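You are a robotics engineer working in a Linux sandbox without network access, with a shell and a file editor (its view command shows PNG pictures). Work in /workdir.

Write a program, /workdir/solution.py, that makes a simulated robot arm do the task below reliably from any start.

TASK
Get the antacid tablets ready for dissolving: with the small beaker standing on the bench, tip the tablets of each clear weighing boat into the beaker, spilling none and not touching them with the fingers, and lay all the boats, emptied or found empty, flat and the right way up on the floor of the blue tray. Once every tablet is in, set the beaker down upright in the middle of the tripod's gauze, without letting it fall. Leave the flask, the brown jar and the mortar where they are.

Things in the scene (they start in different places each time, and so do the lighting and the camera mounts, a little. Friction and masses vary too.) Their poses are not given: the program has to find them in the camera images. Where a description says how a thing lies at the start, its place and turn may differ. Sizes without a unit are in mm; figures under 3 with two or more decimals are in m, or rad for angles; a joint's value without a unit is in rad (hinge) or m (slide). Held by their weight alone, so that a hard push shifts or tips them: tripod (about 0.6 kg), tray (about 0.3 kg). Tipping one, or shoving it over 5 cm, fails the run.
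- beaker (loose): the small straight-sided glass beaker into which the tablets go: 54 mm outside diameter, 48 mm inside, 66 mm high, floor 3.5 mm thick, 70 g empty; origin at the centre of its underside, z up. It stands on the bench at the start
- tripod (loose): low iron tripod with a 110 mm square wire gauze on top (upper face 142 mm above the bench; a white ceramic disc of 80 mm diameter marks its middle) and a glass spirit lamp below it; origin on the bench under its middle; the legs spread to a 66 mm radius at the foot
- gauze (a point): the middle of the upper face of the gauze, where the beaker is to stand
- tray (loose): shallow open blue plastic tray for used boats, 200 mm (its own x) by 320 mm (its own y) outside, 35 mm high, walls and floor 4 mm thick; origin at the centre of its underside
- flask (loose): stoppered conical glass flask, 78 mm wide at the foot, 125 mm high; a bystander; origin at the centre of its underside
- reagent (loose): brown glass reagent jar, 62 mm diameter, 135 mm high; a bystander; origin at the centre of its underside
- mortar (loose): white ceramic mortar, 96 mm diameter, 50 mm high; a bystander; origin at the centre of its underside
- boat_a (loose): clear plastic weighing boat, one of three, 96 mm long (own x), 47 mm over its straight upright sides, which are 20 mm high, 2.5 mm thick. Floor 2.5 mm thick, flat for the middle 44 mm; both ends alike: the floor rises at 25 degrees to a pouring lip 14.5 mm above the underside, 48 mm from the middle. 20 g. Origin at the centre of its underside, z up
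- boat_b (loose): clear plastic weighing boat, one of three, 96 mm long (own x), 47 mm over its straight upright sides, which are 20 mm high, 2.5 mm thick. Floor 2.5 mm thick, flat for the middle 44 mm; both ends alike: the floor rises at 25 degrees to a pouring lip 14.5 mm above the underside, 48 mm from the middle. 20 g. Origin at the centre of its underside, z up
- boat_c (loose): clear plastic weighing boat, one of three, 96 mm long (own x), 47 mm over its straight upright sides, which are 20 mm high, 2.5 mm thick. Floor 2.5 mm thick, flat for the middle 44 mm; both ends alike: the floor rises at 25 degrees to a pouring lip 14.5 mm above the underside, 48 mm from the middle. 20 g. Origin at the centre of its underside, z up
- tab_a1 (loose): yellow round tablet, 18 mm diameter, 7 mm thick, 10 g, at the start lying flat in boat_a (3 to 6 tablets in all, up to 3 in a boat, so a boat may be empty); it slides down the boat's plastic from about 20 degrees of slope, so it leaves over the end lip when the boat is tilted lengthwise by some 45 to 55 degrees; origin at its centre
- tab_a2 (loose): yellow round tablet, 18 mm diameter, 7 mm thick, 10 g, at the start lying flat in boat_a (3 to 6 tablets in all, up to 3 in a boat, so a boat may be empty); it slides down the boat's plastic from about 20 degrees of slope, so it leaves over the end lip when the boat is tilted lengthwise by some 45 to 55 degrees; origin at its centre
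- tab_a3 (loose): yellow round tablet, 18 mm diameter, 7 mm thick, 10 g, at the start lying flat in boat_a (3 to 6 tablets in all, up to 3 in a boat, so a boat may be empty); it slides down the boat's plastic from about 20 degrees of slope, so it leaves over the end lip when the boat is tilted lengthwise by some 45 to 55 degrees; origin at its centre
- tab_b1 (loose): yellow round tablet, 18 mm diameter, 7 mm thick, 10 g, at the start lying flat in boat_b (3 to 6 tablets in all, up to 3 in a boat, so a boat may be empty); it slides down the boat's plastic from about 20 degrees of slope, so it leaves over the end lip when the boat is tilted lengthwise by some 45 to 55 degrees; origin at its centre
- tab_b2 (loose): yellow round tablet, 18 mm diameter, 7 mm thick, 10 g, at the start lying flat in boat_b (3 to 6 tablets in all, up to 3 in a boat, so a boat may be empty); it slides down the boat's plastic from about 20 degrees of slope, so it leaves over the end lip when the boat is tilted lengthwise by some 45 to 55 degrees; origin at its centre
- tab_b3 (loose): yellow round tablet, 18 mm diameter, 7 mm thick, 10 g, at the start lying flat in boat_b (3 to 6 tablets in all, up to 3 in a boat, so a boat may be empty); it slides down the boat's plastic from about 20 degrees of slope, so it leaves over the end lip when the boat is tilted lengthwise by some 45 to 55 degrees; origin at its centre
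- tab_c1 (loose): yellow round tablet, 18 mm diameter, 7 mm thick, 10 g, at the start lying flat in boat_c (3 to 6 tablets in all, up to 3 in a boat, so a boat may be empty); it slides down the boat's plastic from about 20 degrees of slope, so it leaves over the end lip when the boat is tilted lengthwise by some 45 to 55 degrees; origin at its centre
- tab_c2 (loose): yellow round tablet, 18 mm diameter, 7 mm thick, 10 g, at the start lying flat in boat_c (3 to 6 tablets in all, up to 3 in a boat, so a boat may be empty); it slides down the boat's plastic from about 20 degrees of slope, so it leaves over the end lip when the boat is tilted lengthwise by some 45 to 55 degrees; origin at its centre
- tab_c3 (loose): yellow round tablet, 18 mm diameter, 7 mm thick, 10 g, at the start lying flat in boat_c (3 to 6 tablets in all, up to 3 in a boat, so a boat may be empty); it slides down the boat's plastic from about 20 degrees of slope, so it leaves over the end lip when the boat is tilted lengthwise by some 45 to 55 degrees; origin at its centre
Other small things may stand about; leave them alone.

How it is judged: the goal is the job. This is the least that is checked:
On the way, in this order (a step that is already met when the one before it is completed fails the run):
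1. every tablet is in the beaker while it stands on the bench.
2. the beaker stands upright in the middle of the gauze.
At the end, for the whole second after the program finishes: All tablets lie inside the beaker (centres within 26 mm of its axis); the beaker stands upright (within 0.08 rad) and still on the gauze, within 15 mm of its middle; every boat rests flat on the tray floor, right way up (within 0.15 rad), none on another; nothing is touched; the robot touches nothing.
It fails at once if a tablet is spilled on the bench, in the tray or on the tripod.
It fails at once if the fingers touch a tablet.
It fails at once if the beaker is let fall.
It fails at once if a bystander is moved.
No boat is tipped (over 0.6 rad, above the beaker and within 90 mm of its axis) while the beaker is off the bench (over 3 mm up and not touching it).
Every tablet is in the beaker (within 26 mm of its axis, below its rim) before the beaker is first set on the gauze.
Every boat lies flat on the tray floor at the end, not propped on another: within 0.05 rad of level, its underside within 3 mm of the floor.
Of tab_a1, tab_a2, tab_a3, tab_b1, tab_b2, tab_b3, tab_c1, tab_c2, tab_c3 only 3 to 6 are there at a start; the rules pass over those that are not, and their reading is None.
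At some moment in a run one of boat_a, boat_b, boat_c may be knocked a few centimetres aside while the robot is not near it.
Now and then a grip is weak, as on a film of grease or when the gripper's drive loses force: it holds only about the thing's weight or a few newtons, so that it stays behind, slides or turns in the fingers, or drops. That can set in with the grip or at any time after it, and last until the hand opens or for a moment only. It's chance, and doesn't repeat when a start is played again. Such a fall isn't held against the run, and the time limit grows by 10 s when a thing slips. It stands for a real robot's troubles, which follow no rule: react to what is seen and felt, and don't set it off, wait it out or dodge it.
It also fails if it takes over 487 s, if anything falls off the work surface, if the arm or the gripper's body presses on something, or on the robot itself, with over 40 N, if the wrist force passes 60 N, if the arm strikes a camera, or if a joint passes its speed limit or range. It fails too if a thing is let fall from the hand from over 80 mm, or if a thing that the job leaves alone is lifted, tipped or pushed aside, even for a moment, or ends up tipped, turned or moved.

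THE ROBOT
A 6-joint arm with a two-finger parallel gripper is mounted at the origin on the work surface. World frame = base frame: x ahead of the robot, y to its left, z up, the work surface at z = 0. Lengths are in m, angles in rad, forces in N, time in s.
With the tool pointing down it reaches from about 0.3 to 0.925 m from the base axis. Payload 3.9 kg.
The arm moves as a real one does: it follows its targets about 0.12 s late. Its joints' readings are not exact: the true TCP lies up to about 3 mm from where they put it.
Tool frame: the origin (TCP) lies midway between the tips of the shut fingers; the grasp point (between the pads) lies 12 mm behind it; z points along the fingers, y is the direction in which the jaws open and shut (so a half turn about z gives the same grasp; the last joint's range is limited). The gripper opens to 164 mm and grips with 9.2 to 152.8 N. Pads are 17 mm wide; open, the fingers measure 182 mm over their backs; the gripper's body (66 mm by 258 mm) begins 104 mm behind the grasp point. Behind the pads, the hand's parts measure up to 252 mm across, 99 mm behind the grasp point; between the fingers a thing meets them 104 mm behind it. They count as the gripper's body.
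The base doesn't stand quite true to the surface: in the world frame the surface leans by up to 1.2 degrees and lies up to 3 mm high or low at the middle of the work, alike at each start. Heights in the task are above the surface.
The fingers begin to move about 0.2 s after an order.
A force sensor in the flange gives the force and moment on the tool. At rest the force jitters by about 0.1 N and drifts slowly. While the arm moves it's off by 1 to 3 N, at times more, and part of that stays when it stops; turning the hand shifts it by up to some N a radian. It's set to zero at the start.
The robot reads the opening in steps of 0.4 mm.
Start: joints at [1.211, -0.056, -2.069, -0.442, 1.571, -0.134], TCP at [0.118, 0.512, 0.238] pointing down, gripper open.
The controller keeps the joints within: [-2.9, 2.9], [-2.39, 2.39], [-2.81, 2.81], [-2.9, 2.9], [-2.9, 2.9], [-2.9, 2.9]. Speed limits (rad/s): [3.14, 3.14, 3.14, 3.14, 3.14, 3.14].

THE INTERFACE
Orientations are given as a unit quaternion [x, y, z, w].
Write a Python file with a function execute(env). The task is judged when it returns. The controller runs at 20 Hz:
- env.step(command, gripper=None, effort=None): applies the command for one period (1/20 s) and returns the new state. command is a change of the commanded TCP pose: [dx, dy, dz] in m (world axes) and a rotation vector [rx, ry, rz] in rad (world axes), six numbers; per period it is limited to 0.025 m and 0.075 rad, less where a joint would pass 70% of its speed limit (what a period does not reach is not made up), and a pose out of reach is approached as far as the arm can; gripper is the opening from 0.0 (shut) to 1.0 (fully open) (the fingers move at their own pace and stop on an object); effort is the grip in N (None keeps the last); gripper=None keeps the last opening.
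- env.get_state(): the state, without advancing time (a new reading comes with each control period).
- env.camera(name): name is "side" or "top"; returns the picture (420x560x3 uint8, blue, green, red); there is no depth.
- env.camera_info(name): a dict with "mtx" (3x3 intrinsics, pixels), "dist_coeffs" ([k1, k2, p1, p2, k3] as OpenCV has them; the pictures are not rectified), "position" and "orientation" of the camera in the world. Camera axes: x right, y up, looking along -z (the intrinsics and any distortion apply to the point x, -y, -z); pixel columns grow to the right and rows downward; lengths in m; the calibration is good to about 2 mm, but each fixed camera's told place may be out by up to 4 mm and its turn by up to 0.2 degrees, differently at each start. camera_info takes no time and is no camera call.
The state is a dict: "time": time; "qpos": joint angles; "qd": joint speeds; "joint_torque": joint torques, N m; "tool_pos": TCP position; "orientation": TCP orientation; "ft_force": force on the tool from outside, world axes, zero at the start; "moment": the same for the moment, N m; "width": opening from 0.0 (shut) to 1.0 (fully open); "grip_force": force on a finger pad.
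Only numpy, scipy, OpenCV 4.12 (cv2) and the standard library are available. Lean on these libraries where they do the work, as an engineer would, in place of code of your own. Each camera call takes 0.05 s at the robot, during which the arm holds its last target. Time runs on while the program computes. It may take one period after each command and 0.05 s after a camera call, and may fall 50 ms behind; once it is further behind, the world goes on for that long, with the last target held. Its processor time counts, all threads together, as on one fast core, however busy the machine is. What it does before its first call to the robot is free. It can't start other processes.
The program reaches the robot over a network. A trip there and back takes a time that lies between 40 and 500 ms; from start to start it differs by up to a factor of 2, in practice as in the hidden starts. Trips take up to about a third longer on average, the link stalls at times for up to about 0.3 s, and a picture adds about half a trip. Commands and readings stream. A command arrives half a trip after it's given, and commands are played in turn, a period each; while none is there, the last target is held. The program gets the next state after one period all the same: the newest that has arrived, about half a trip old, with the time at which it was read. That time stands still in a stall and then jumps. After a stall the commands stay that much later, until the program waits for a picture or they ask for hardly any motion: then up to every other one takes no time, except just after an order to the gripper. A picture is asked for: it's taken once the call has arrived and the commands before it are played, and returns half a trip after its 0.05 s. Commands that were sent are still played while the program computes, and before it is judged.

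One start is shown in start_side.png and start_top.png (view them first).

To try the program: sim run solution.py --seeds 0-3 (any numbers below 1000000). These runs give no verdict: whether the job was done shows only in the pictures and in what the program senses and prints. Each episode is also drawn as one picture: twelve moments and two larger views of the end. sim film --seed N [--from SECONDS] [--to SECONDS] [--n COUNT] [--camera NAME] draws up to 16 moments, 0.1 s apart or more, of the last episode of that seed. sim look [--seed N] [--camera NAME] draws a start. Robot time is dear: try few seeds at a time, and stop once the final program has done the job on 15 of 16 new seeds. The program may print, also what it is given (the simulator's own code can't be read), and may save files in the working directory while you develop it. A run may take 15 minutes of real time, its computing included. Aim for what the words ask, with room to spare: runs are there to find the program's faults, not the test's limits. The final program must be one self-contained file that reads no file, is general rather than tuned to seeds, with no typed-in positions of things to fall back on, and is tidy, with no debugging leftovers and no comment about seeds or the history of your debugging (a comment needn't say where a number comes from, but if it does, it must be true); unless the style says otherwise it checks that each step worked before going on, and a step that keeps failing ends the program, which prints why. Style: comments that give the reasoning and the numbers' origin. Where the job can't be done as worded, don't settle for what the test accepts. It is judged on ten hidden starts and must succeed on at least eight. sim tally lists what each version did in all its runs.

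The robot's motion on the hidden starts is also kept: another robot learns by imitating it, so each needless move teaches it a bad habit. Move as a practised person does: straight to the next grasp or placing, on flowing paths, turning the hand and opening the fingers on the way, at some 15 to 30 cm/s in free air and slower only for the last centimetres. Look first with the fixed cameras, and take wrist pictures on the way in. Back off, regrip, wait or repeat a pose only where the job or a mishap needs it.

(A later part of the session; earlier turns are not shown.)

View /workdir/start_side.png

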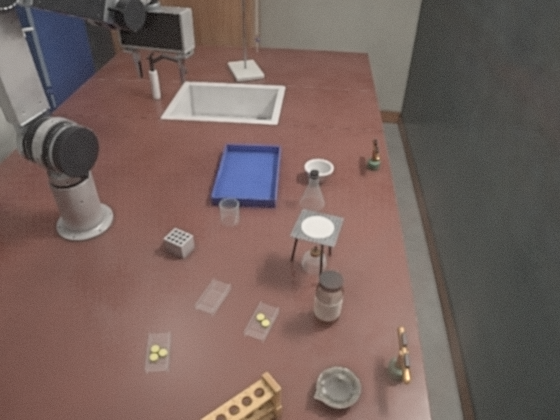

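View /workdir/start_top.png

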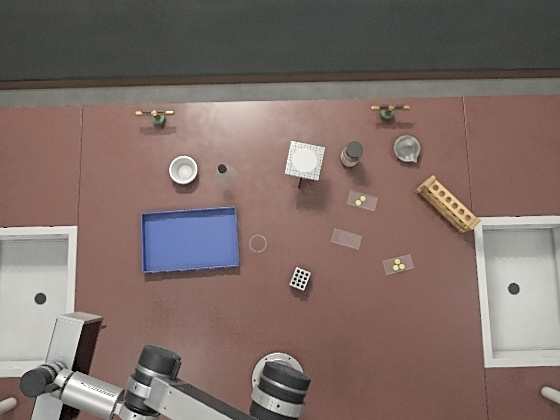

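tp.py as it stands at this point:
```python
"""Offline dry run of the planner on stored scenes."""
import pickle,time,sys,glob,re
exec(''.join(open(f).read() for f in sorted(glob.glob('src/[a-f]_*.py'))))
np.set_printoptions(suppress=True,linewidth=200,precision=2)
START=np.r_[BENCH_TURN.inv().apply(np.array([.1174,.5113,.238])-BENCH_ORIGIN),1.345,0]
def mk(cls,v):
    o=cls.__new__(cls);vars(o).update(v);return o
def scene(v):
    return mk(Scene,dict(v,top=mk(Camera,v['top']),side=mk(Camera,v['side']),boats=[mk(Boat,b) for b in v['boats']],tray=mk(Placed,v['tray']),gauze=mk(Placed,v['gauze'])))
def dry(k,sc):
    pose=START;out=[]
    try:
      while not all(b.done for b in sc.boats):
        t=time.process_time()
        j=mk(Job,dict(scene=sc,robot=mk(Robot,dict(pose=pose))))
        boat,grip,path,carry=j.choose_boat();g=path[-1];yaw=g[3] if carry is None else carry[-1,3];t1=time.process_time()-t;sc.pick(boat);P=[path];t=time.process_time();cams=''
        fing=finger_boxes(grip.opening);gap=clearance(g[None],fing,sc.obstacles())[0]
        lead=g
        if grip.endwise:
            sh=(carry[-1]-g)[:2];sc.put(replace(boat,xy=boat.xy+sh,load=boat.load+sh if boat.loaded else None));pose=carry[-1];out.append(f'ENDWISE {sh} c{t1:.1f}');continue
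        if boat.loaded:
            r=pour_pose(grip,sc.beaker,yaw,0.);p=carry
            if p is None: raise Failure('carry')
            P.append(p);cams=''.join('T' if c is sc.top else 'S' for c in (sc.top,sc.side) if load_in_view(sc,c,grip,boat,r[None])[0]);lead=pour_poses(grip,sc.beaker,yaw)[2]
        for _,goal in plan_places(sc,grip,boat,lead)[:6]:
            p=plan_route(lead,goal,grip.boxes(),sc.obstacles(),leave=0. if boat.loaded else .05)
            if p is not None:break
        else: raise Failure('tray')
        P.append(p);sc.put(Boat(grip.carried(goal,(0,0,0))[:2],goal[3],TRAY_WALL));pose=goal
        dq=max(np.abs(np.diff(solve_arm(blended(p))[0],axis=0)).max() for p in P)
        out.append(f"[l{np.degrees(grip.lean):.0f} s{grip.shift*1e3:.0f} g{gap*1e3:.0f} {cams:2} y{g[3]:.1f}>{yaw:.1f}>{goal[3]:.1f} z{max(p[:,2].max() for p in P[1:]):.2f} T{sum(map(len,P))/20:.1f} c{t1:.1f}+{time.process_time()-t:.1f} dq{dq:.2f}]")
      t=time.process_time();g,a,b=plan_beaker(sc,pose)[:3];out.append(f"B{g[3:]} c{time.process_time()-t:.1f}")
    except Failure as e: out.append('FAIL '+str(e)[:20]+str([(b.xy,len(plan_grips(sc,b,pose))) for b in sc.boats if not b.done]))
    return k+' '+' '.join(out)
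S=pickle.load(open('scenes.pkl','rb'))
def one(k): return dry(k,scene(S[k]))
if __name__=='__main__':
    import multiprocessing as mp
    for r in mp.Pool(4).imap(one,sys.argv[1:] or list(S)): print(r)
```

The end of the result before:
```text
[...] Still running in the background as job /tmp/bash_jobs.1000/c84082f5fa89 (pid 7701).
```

```bash
cd /workdir; cat /tmp/bash_jobs.1000/c84082f5fa89/stdout | tail -n +2 | cut -c1-250 | head -50; kill -- -$(cat /tmp/bash_jobs.1000/c84082f5fa89/pid); sed -i 's/      while not all(b.done for b in sc.boats):/      while not all(b.done for b in sc.boats) and len(out)<5:/' tp.py;  OMP_NUM_THREADS=1 OPENBLAS_NUM_THREADS=1 timeout 400 python3 -u tp.py
```

```text
00 [l35 s0 g20 TS y1.4>1.6>1.4 z0.15 T6.8 c0.4+0.1 dq0.04] [l0 s0 g20    y-0.2>-0.2>-0.1 z0.16 T6.8 c0.2+0.1 dq0.04] [l35 s0 g20 TS y1.0>1.6>1.4 z0.12 T7.5 c0.4+0.1 dq0.06] B[1.05 0.  ] c0.1
01 [l12 s0 g20 S  y-0.9>-0.5>0.1 z0.10 T6.0 c0.4+0.1 dq0.07] [l35 s0 g20 T  y-1.3>-1.3>-1.4 z0.17 T6.8 c0.4+0.2 dq0.07] [l35 s0 g20 TS y-2.3>-2.9>-1.4 z0.12 T7.1 c0.4+0.1 dq0.08] B[-1.31  0.  ] c0.3
02 [l35 s0 g20 TS y0.1>-1.3>-1.7 z0.16 T8.2 c0.6+0.1 dq0.08] [l35 s0 g20 TS y-1.8>-1.8>-1.7 z0.13 T7.1 c0.5+0.1 dq0.08] [l12 s-12 g20    y0.0>0.0>1.4 z0.09 T5.6 c0.2+0.2 dq0.05] B[0.52 0.  ] c0.1
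03 [l35 s0 g20 T  y1.8>1.8>1.6 z0.14 T6.0 c0.4+0.1 dq0.06] [l24 s0 g20 TS y1.0>1.0>0.0 z0.13 T6.0 c0.4+0.1 dq0.06] [l35 s0 g20 TS y0.2>1.6>1.6 z0.16 T6.7 c0.4+0.1 dq0.05] B[1.57 0.  ] c0.1
04 [l35 s0 g20 TS y0.2>-1.0>-1.7 z0.14 T7.5 c0.6+0.1 dq0.08] [l24 s0 g20 TS y-1.1>-1.6>-1.7 z0.14 T6.8 c0.5+0.1 dq0.06] [l35 s0 g20 TS y-2.1>-1.6>-1.7 z0.12 T7.5 c0.5+0.1 dq0.05] B[-1.05  0.  ] c0.1
05 [l43 s0 g20 TS y-1.0>0.0>-0.1 z0.21 T8.5 c0.7+0.1 dq0.04] [l35 s0 g20 T  y1.4>1.0>1.5 z0.14 T5.9 c0.4+0.1 dq0.08] [l0 s0 g20    y0.6>0.6>-0.1 z0.16 T7.5 c0.3+0.1 dq0.05] B[-0.26  0.  ] c0.1
06 [l24 s0 g15 TS y0.3>1.0>1.5 z0.15 T7.0 c0.4+0.1 dq0.03] [l35 s0 g20 TS y0.4>1.3>1.5 z0.15 T6.6 c0.5+0.1 dq0.03] [l12 s0 g6 S  y-0.2>-0.3>-0.0 z0.13 T7.3 c0.4+0.1 dq0.04] B[0. 0.] c0.1
07 [l24 s0 g20 T  y2.1>2.1>1.5 z0.13 T6.8 c0.7+0.2 dq0.07] ENDWISE [-0.    0.01] c1.9 ENDWISE [0. 0.] c1.9 ENDWISE [0. 0.] c2.2 ENDWISE [0. 0.] c2.3 FAIL there is no clear wa[(array([ 0.64, -0.3 ]), 50), (array([ 0.37, -0.36]), 55)]
08 [l35 s0 g20 T  y-0.4>-1.3>-1.5 z0.14 T6.9 c0.4+0.1 dq0.05] [l24 s0 g20 TS y-2.0>-1.8>-1.5 z0.14 T6.3 c0.4+0.1 dq0.03] [l35 s0 g20 TS y-2.3>-1.6>-1.5 z0.12 T7.5 c0.4+0.1 dq0.05] B[-1.31  0.  ] c0.1
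09 [l35 s0 g20 TS y1.9>1.8>1.7 z0.13 T7.8 c0.4+0.1 dq0.08] [l35 s0 g20 T  y1.3>1.3>1.7 z0.11 T7.4 c0.7+0.1 dq0.04] [l35 s0 g20 TS y0.6>1.6>1.7 z0.16 T8.0 c0.6+0.2 dq0.04] B[1.57 0.  ] c0.3
10 [l24 s0 g20 TS y1.7>1.6>1.5 z0.13 T7.2 c0.5+0.1 dq0.05] [l35 s0 g20 TS y0.1>-0.8>-0.1 z0.12 T6.7 c0.4+0.1 dq0.06] [l35 s0 g20 TS y1.2>1.6>1.5 z0.12 T6.8 c0.5+0.2 dq0.08] B[0.79 0.  ] c0.2
11 [l35 s0 g20 T  y1.1>1.0>1.4 z0.14 T7.0 c0.3+0.2 dq0.05] [l35 s0 g20 T  y-0.7>-0.8>-0.1 z0.15 T8.3 c0.5+0.3 dq0.06] [l35 s0 g20 T  y0.9>0.8>-0.1 z0.12 T7.4 c0.4+0.1 dq0.08] B[0.79 0.  ] c0.2
12 [l12 s0 g17 S  y0.8>-0.8>-0.1 z0.10 T6.7 c0.8+0.1 dq0.08] [l35 s12 g20 TS y-0.2>-0.8>-0.1 z0.22 T7.0 c0.9+0.1 dq0.08] [l35 s12 g20 TS y-0.9>-0.8>-0.1 z0.12 T8.6 c0.9+0.1 dq0.08] B[-0.52  0.26] c0.2
13 [l24 s0 g20 TS y0.3>1.6>1.5 z0.10 T6.9 c0.6+0.1 dq0.04] [l35 s0 g20 TS y-0.2>-0.5>-0.1 z0.13 T7.2 c0.6+0.1 dq0.08] [l35 s0 g20 TS y-1.4>-1.3>-1.6 z0.11 T8.6 c0.7+0.1 dq0.08] B[-1.31  0.  ] c0.1
14 [l35 s0 g12 TS y0.1>1.3>1.7 z0.10 T7.2 c0.5+0.1 dq0.04] [l35 s0 g20 TS y2.1>1.8>1.7 z0.11 T7.0 c0.6+0.1 dq0.07] [l0 s0 g20    y-1.1>-1.1>-1.5 z0.16 T7.5 c0.3+0.2 dq0.04] B[-2.09  0.  ] c0.2
15 [l24 s0 g20 TS y-0.3>-1.0>-1.7 z0.11 T6.8 c0.4+0.1 dq0.08] ENDWISE [-0.01 -0.  ] c1.9 ENDWISE [0. 0.] c2.1 ENDWISE [0. 0.] c2.3 ENDWISE [0. 0.] c2.1 FAIL there is no clear wa[(array([ 0.39, -0.33]), 99), (array([ 0.5, -0.3]), 102)]
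100 [l24 s0 g20    y2.5>2.5>3.0 z0.09 T6.3 c0.3+0.2 dq0.08] [l35 s0 g20 TS y0.2>-0.5>-0.1 z0.22 T7.3 c0.6+0.1 dq0.07] [l35 s0 g20 TS y-0.4>-0.5>-0.1 z0.11 T8.1 c0.6+0.1 dq0.07] B[-0.52  0.  ] c0.1
101 [l35 s0 g20 T  y0.7>1.0>1.6 z0.14 T6.9 c0.5+0.1 dq0.08] [l35 s0 g20 TS y1.1>1.6>1.6 z0.11 T6.3 c0.5+0.1 dq0.04] [l35 s0 g20 TS y0.7>1.6>1.6 z0.11 T7.0 c0.5+0.1 dq0.03] B[1.83 0.  ] c0.1
102 [l35 s0 g20 TS y-0.6>1.0>1.5 z0.11 T8.0 c0.4+0.1 dq0.04] [l35 s0 g20 TS y0.9>1.0>1.5 z0.22 T7.5 c0.7+0.2 dq0.04] [l35 s0 g20 TS y-0.1>1.0>-0.0 z0.12 T8.2 c0.9+0.2 dq0.06] B[0. 0.] c0.2
103 [l24 s0 g20 TS y0.7>1.3>1.7 z0.10 T6.6 c0.5+0.1 dq0.03] [l0 s0 g20    y0.5>0.5>0.1 z0.09 T6.7 c0.3+0.1 dq0.03] FAIL there is no room for[(array([ 0.63, -0.25]), 0)]
104 [l35 s0 g20 TS y-0.2>1.6>1.5 z0.12 T7.8 c0.5+0.1 dq0.04] [l35 s0 g20 T  y-0.4>-1.3>-1.7 z0.10 T7.5 c0.5+0.1 dq0.08] [l35 s0 g20 TS y0.2>-0.5>-0.1 z0.12 T7.8 c0.5+0.1 dq0.08] B[0. 0.] c0.1
105 [l35 s0 g20 T  y1.4>1.3>1.6 z0.11 T6.5 c0.4+0.1 dq0.05] [l35 s0 g20 TS y0.1>1.3>1.6 z0.15 T6.0 c0.6+0.1 dq0.05] [l0 s0 g20    y-0.5>-0.5>-0.0 z0.16 T7.7 c0.3+0.2 dq0.04] B[0. 0.] c0.1
106 [l24 s0 g20 TS y-0.1>1.3>1.6 z0.10 T6.2 c0.4+0.1 dq0.04] [l35 s0 g20 T  y1.1>1.0>0.0 z0.17 T6.2 c0.4+0.1 dq0.08] [l35 s0 g20 T  y-1.2>-1.6>1.6 z0.15 T9.2 c0.6+0.3 dq0.05] B[0. 0.] c0.2
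107 [l50 s0 g20 TS y-0.4>-0.3>0.1 z0.24 T8.2 c0.4+0.3 dq0.05] [l24 s-12 g13 TS y-0.5>-1.0>-1.5 z0.16 T7.2 c0.5+0.1 dq0.08] [l35 s0 g20 TS y-1.6>-1.0>-1.5 z0.12 T7.7 c0.7+0.1 dq0.06] B[-1.83  0.  ] c0.2
108 [l35 s0 g20 T  y-0.9>-2.1>-1.6 z0.14 T7.8 c0.5+0.1 dq0.06] [l35 s0 g20 T  y-2.6>-2.1>-1.6 z0.10 T6.5 c0.8+0.2 dq0.05] [l0 s0 g20    y0.2>0.2>-0.1 z0.16 T8.1 c0.6+1.3 dq0.08] B[-0.26  0.  ] c0.1
109 [l35 s0 g20 TS y-0.5>-0.5>-0.1 z0.13 T7.1 c0.4+0.1 dq0.08] [l35 s0 g15 TS y1.2>1.3>1.5 z0.13 T5.3 c0.3+0.1 dq0.08] [l35 s0 g20 TS y-1.0>-1.0>-0.1 z0.14 T7.7 c0.4+0.1 dq0.08] B[0. 0.] c0.1
110 [l35 s0 g20 T  y2.1>1.3>1.6 z0.14 T7.5 c0.4+0.1 dq0.07] [l35 s0 g20 T  y1.5>1.3>1.6 z0.12 T6.9 c0.7+0.1 dq0.06] [l24 s0 g20 TS y1.8>1.8>1.6 z0.14 T7.2 c0.6+0.1 dq0.08] B[1.83 0.  ] c0.1
111 [l35 s0 g20 T  y1.5>1.3>1.6 z0.12 T6.5 c0.4+0.1 dq0.06] [l24 s0 g20 TS y1.6>1.6>1.6 z0.15 T6.7 c0.7+0.1 dq0.06] [l35 s0 g20 TS y-0.3>-1.0>0.1 z0.24 T7.8 c0.6+0.1 dq0.08] B[0. 0.] c0.1
112 [l0 s0 g20    y0.6>0.6>-0.1 z0.16 T6.7 c0.2+0.1 dq0.05] [l35 s0 g15 TS y-1.2>-1.3>-1.7 z0.13 T7.0 c0.5+0.1 dq0.05] ENDWISE [-0.01 -0.01] c1.3 ENDWISE [0. 0.] c1.2 ENDWISE [0. 0.] c1.0 FAIL there is no clear wa[(array([ 0.31, -0.36]), 74)]
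113 [l35 s0 g20 T  y2.0>2.1>1.6 z0.11 T6.2 c0.4+0.1 dq0.08] [l43 s0 g20 T  y1.8>1.8>1.6 z0.11 T7.2 c0.5+0.1 dq0.08] [l12 s0 g20    y1.9>1.9>1.6 z0.16 T7.4 c0.3+0.2 dq0.08] B[2.09 0.  ] c0.1
114 [l35 s0 g20 TS y1.1>1.3>1.6 z0.11 T6.7 c0.4+0.1 dq0.03] [l35 s0 g20 TS y-0.6>-1.6>-1.5 z0.11 T6.4 c0.4+0.1 dq0.08] [l35 s0 g20 TS y-0.8>-1.6>-1.5 z0.10 T6.5 c0.3+0.1 dq0.08] B[-1.57  0.  ] c0.1
115 [l35 s0 g20 T  y0.9>0.8>0.1 z0.13 T6.8 c0.3+0.1 dq0.07] [l35 s0 g20 T  y-1.3>-1.3>-1.4 z0.16 T5.6 c0.3+0.1 dq0.08] [l35 s0 g20 T  y-0.4>-1.0>-1.4 z0.14 T6.4 c0.3+0.1 dq0.06] B[-1.31  0.  ] c0.1
116 [l50 s0 g20 T  y-0.5>-0.5>0.2 z0.16 T7.2 c0.4+0.2 dq0.05] [l35 s0 g20 TS y0.2>1.0>1.7 z0.12 T5.8 c0.4+0.1 dq0.04] [l35 s0 g20 TS y-1.0>-1.6>-1.4 z0.12 T7.4 c0.4+0.1 dq0.08] B[-1.31  0.  ] c0.1
117 [l24 s0 g20 TS y1.4>1.3>1.5 z0.23 T8.3 c0.6+0.1 dq0.05] [l35 s0 g20 TS y0.8>-0.8>-0.0 z0.24 T7.0 c0.6+0.1 dq0.08] [l35 s0 g16 TS y0.8>1.6>1.5 z0.24 T8.3 c1.0+0.1 dq0.08] B[1.57 0.  ] c0.1
118 [l35 s0 g20 TS y0.4>1.3>1.5 z0.10 T7.2 c0.5+0.1 dq0.03] [l35 s0 g20 TS y1.1>1.3>1.5 z0.15 T7.0 c0.6+0.1 dq0.03] [l0 s0 g20    y1.7>1.7>1.5 z0.16 T7.8 c0.5+0.3 dq0.05] B[ 1.83 -0.26] c0.1
119 [l12 s0 g20 S  y0.9>1.0>1.5 z0.11 T6.3 c0.4+0.1 dq0.04] [l35 s0 g20 TS y-0.1>-1.0>-0.1 z0.16 T6.6 c0.5+0.1 dq0.08] [l35 s0 g20 T  y-1.0>-1.0>-0.1 z0.12 T6.9 c0.5+0.1 dq0.08] B[0. 0.] c0.1
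120 [l35 s0 g20 T  y-0.6>-0.8>-1.5 z0.13 T7.1 c0.4+0.1 dq0.08] [l0 s0 g20    y0.7>0.7>0.1 z0.16 T5.5 c0.2+0.2 dq0.08] [l35 s0 g20 TS y0.3>1.3>1.6 z0.16 T6.3 c0.4+0.1 dq0.05] B[1.05 0.  ] c0.1
121 [l35 s0 g14 TS y1.4>1.6>1.6 z0.14 T7.3 c0.5+0.1 dq0.08] [l35 s0 g20 T  y-1.0>-1.0>0.0 z0.15 T6.8 c0.4+0.1 dq0.04] [l35 s0 g16 TS y1.6>1.6>1.6 z0.15 T7.0 c0.4+0.1 dq0.08] B[1.31 0.  ] c0.1
122 [l12 s0 g20    y0.2>0.2>-0.1 z0.16 T6.5 c0.2+0.1 dq0.04] [l35 s0 g20 TS y-0.0>-1.3>-1.6 z0.12 T6.1 c0.4+0.1 dq0.08] [l35 s0 g20 TS y-0.0>-1.3>-1.6 z0.12 T7.8 c0.5+0.1 dq0.08] B[-1.57  0.  ] c0.1
123 [l43 s0 g13 T  y1.7>1.6>1.5 z0.13 T7.0 c0.5+0.1 dq0.07] [l0 s0 g20    y-0.7>-0.7>-0.1 z0.09 T5.2 c0.1+0.1 dq0.05] [l43 s0 g20 T  y-0.9>-1.6>-1.7 z0.12 T6.8 c0.5+0.1 dq0.08] B[-1.83 -0.26] c0.2
124 [l35 s0 g20 TS y1.2>1.6>1.7 z0.15 T7.9 c0.4+0.1 dq0.04] [l35 s0 g20 T  y1.5>1.6>1.7 z0.11 T7.2 c0.4+0.1 dq0.05] [l24 s0 g20 S  y-0.8>-1.0>0.1 z0.10 T8.0 c0.5+0.1 dq0.08] B[0. 0.] c0.1
125 [l35 s0 g20 TS y0.9>0.3>-0.1 z0.23 T7.7 c0.4+0.2 dq0.08] [l35 s0 g20 TS y-0.1>0.3>-0.1 z0.23 T7.3 c0.6+0.2 dq0.08] [l35 s0 g20 TS y-0.1>0.3>-0.1 z0.23 T8.7 c1.0+0.3 dq0.08] B[-1.05  0.  ] c0.2
126 [l35 s0 g16 TS y1.2>1.3>1.7 z0.13 T7.2 c0.4+0.1 dq0.04] [l35 s0 g20 TS y0.1>1.0>0.2 z0.12 T6.2 c0.4+0.1 dq0.07] [l50 s-24 g6 TS y-1.1>-2.1>0.2 z0.17 T7.2 c0.3+0.1 dq0.08] B[0.26 0.  ] c0.1
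127 [l35 s0 g20 TS y-0.1>1.6>1.7 z0.15 T7.5 c0.4+0.1 dq0.04] [l35 s0 g20 TS y1.0>1.6>1.7 z0.12 T7.0 c0.4+0.1 dq0.04] [l35 s0 g20 T  y1.5>1.6>1.7 z0.15 T7.3 c0.6+0.1 dq0.04] B[1.31 0.  ] c0.1
128 [l35 s0 g16 TS y1.0>1.6>1.6 z0.12 T6.0 c0.4+0.1 dq0.03] [l35 s0 g20 TS y0.5>-0.3>-0.0 z0.11 T6.7 c0.4+0.1 dq0.07] [l35 s0 g20 TS y-0.3>-0.3>-1.6 z0.14 T7.5 c0.5+0.1 dq0.08] B[-1.57  0.  ] c0.1
129 [l35 s0 g15 TS y1.4>1.6>1.7 z0.13 T6.1 c0.3+0.1 dq0.05] [l0 s0 g20    y-0.8>-0.8>0.1 z0.09 T6.0 c0.1+0.1 dq0.04] [l35 s0 g20 TS y-1.2>-1.0>-1.4 z0.11 T7.2 c0.6+0.1 dq0.08] B[-1.05  0.  ] c0.1
```

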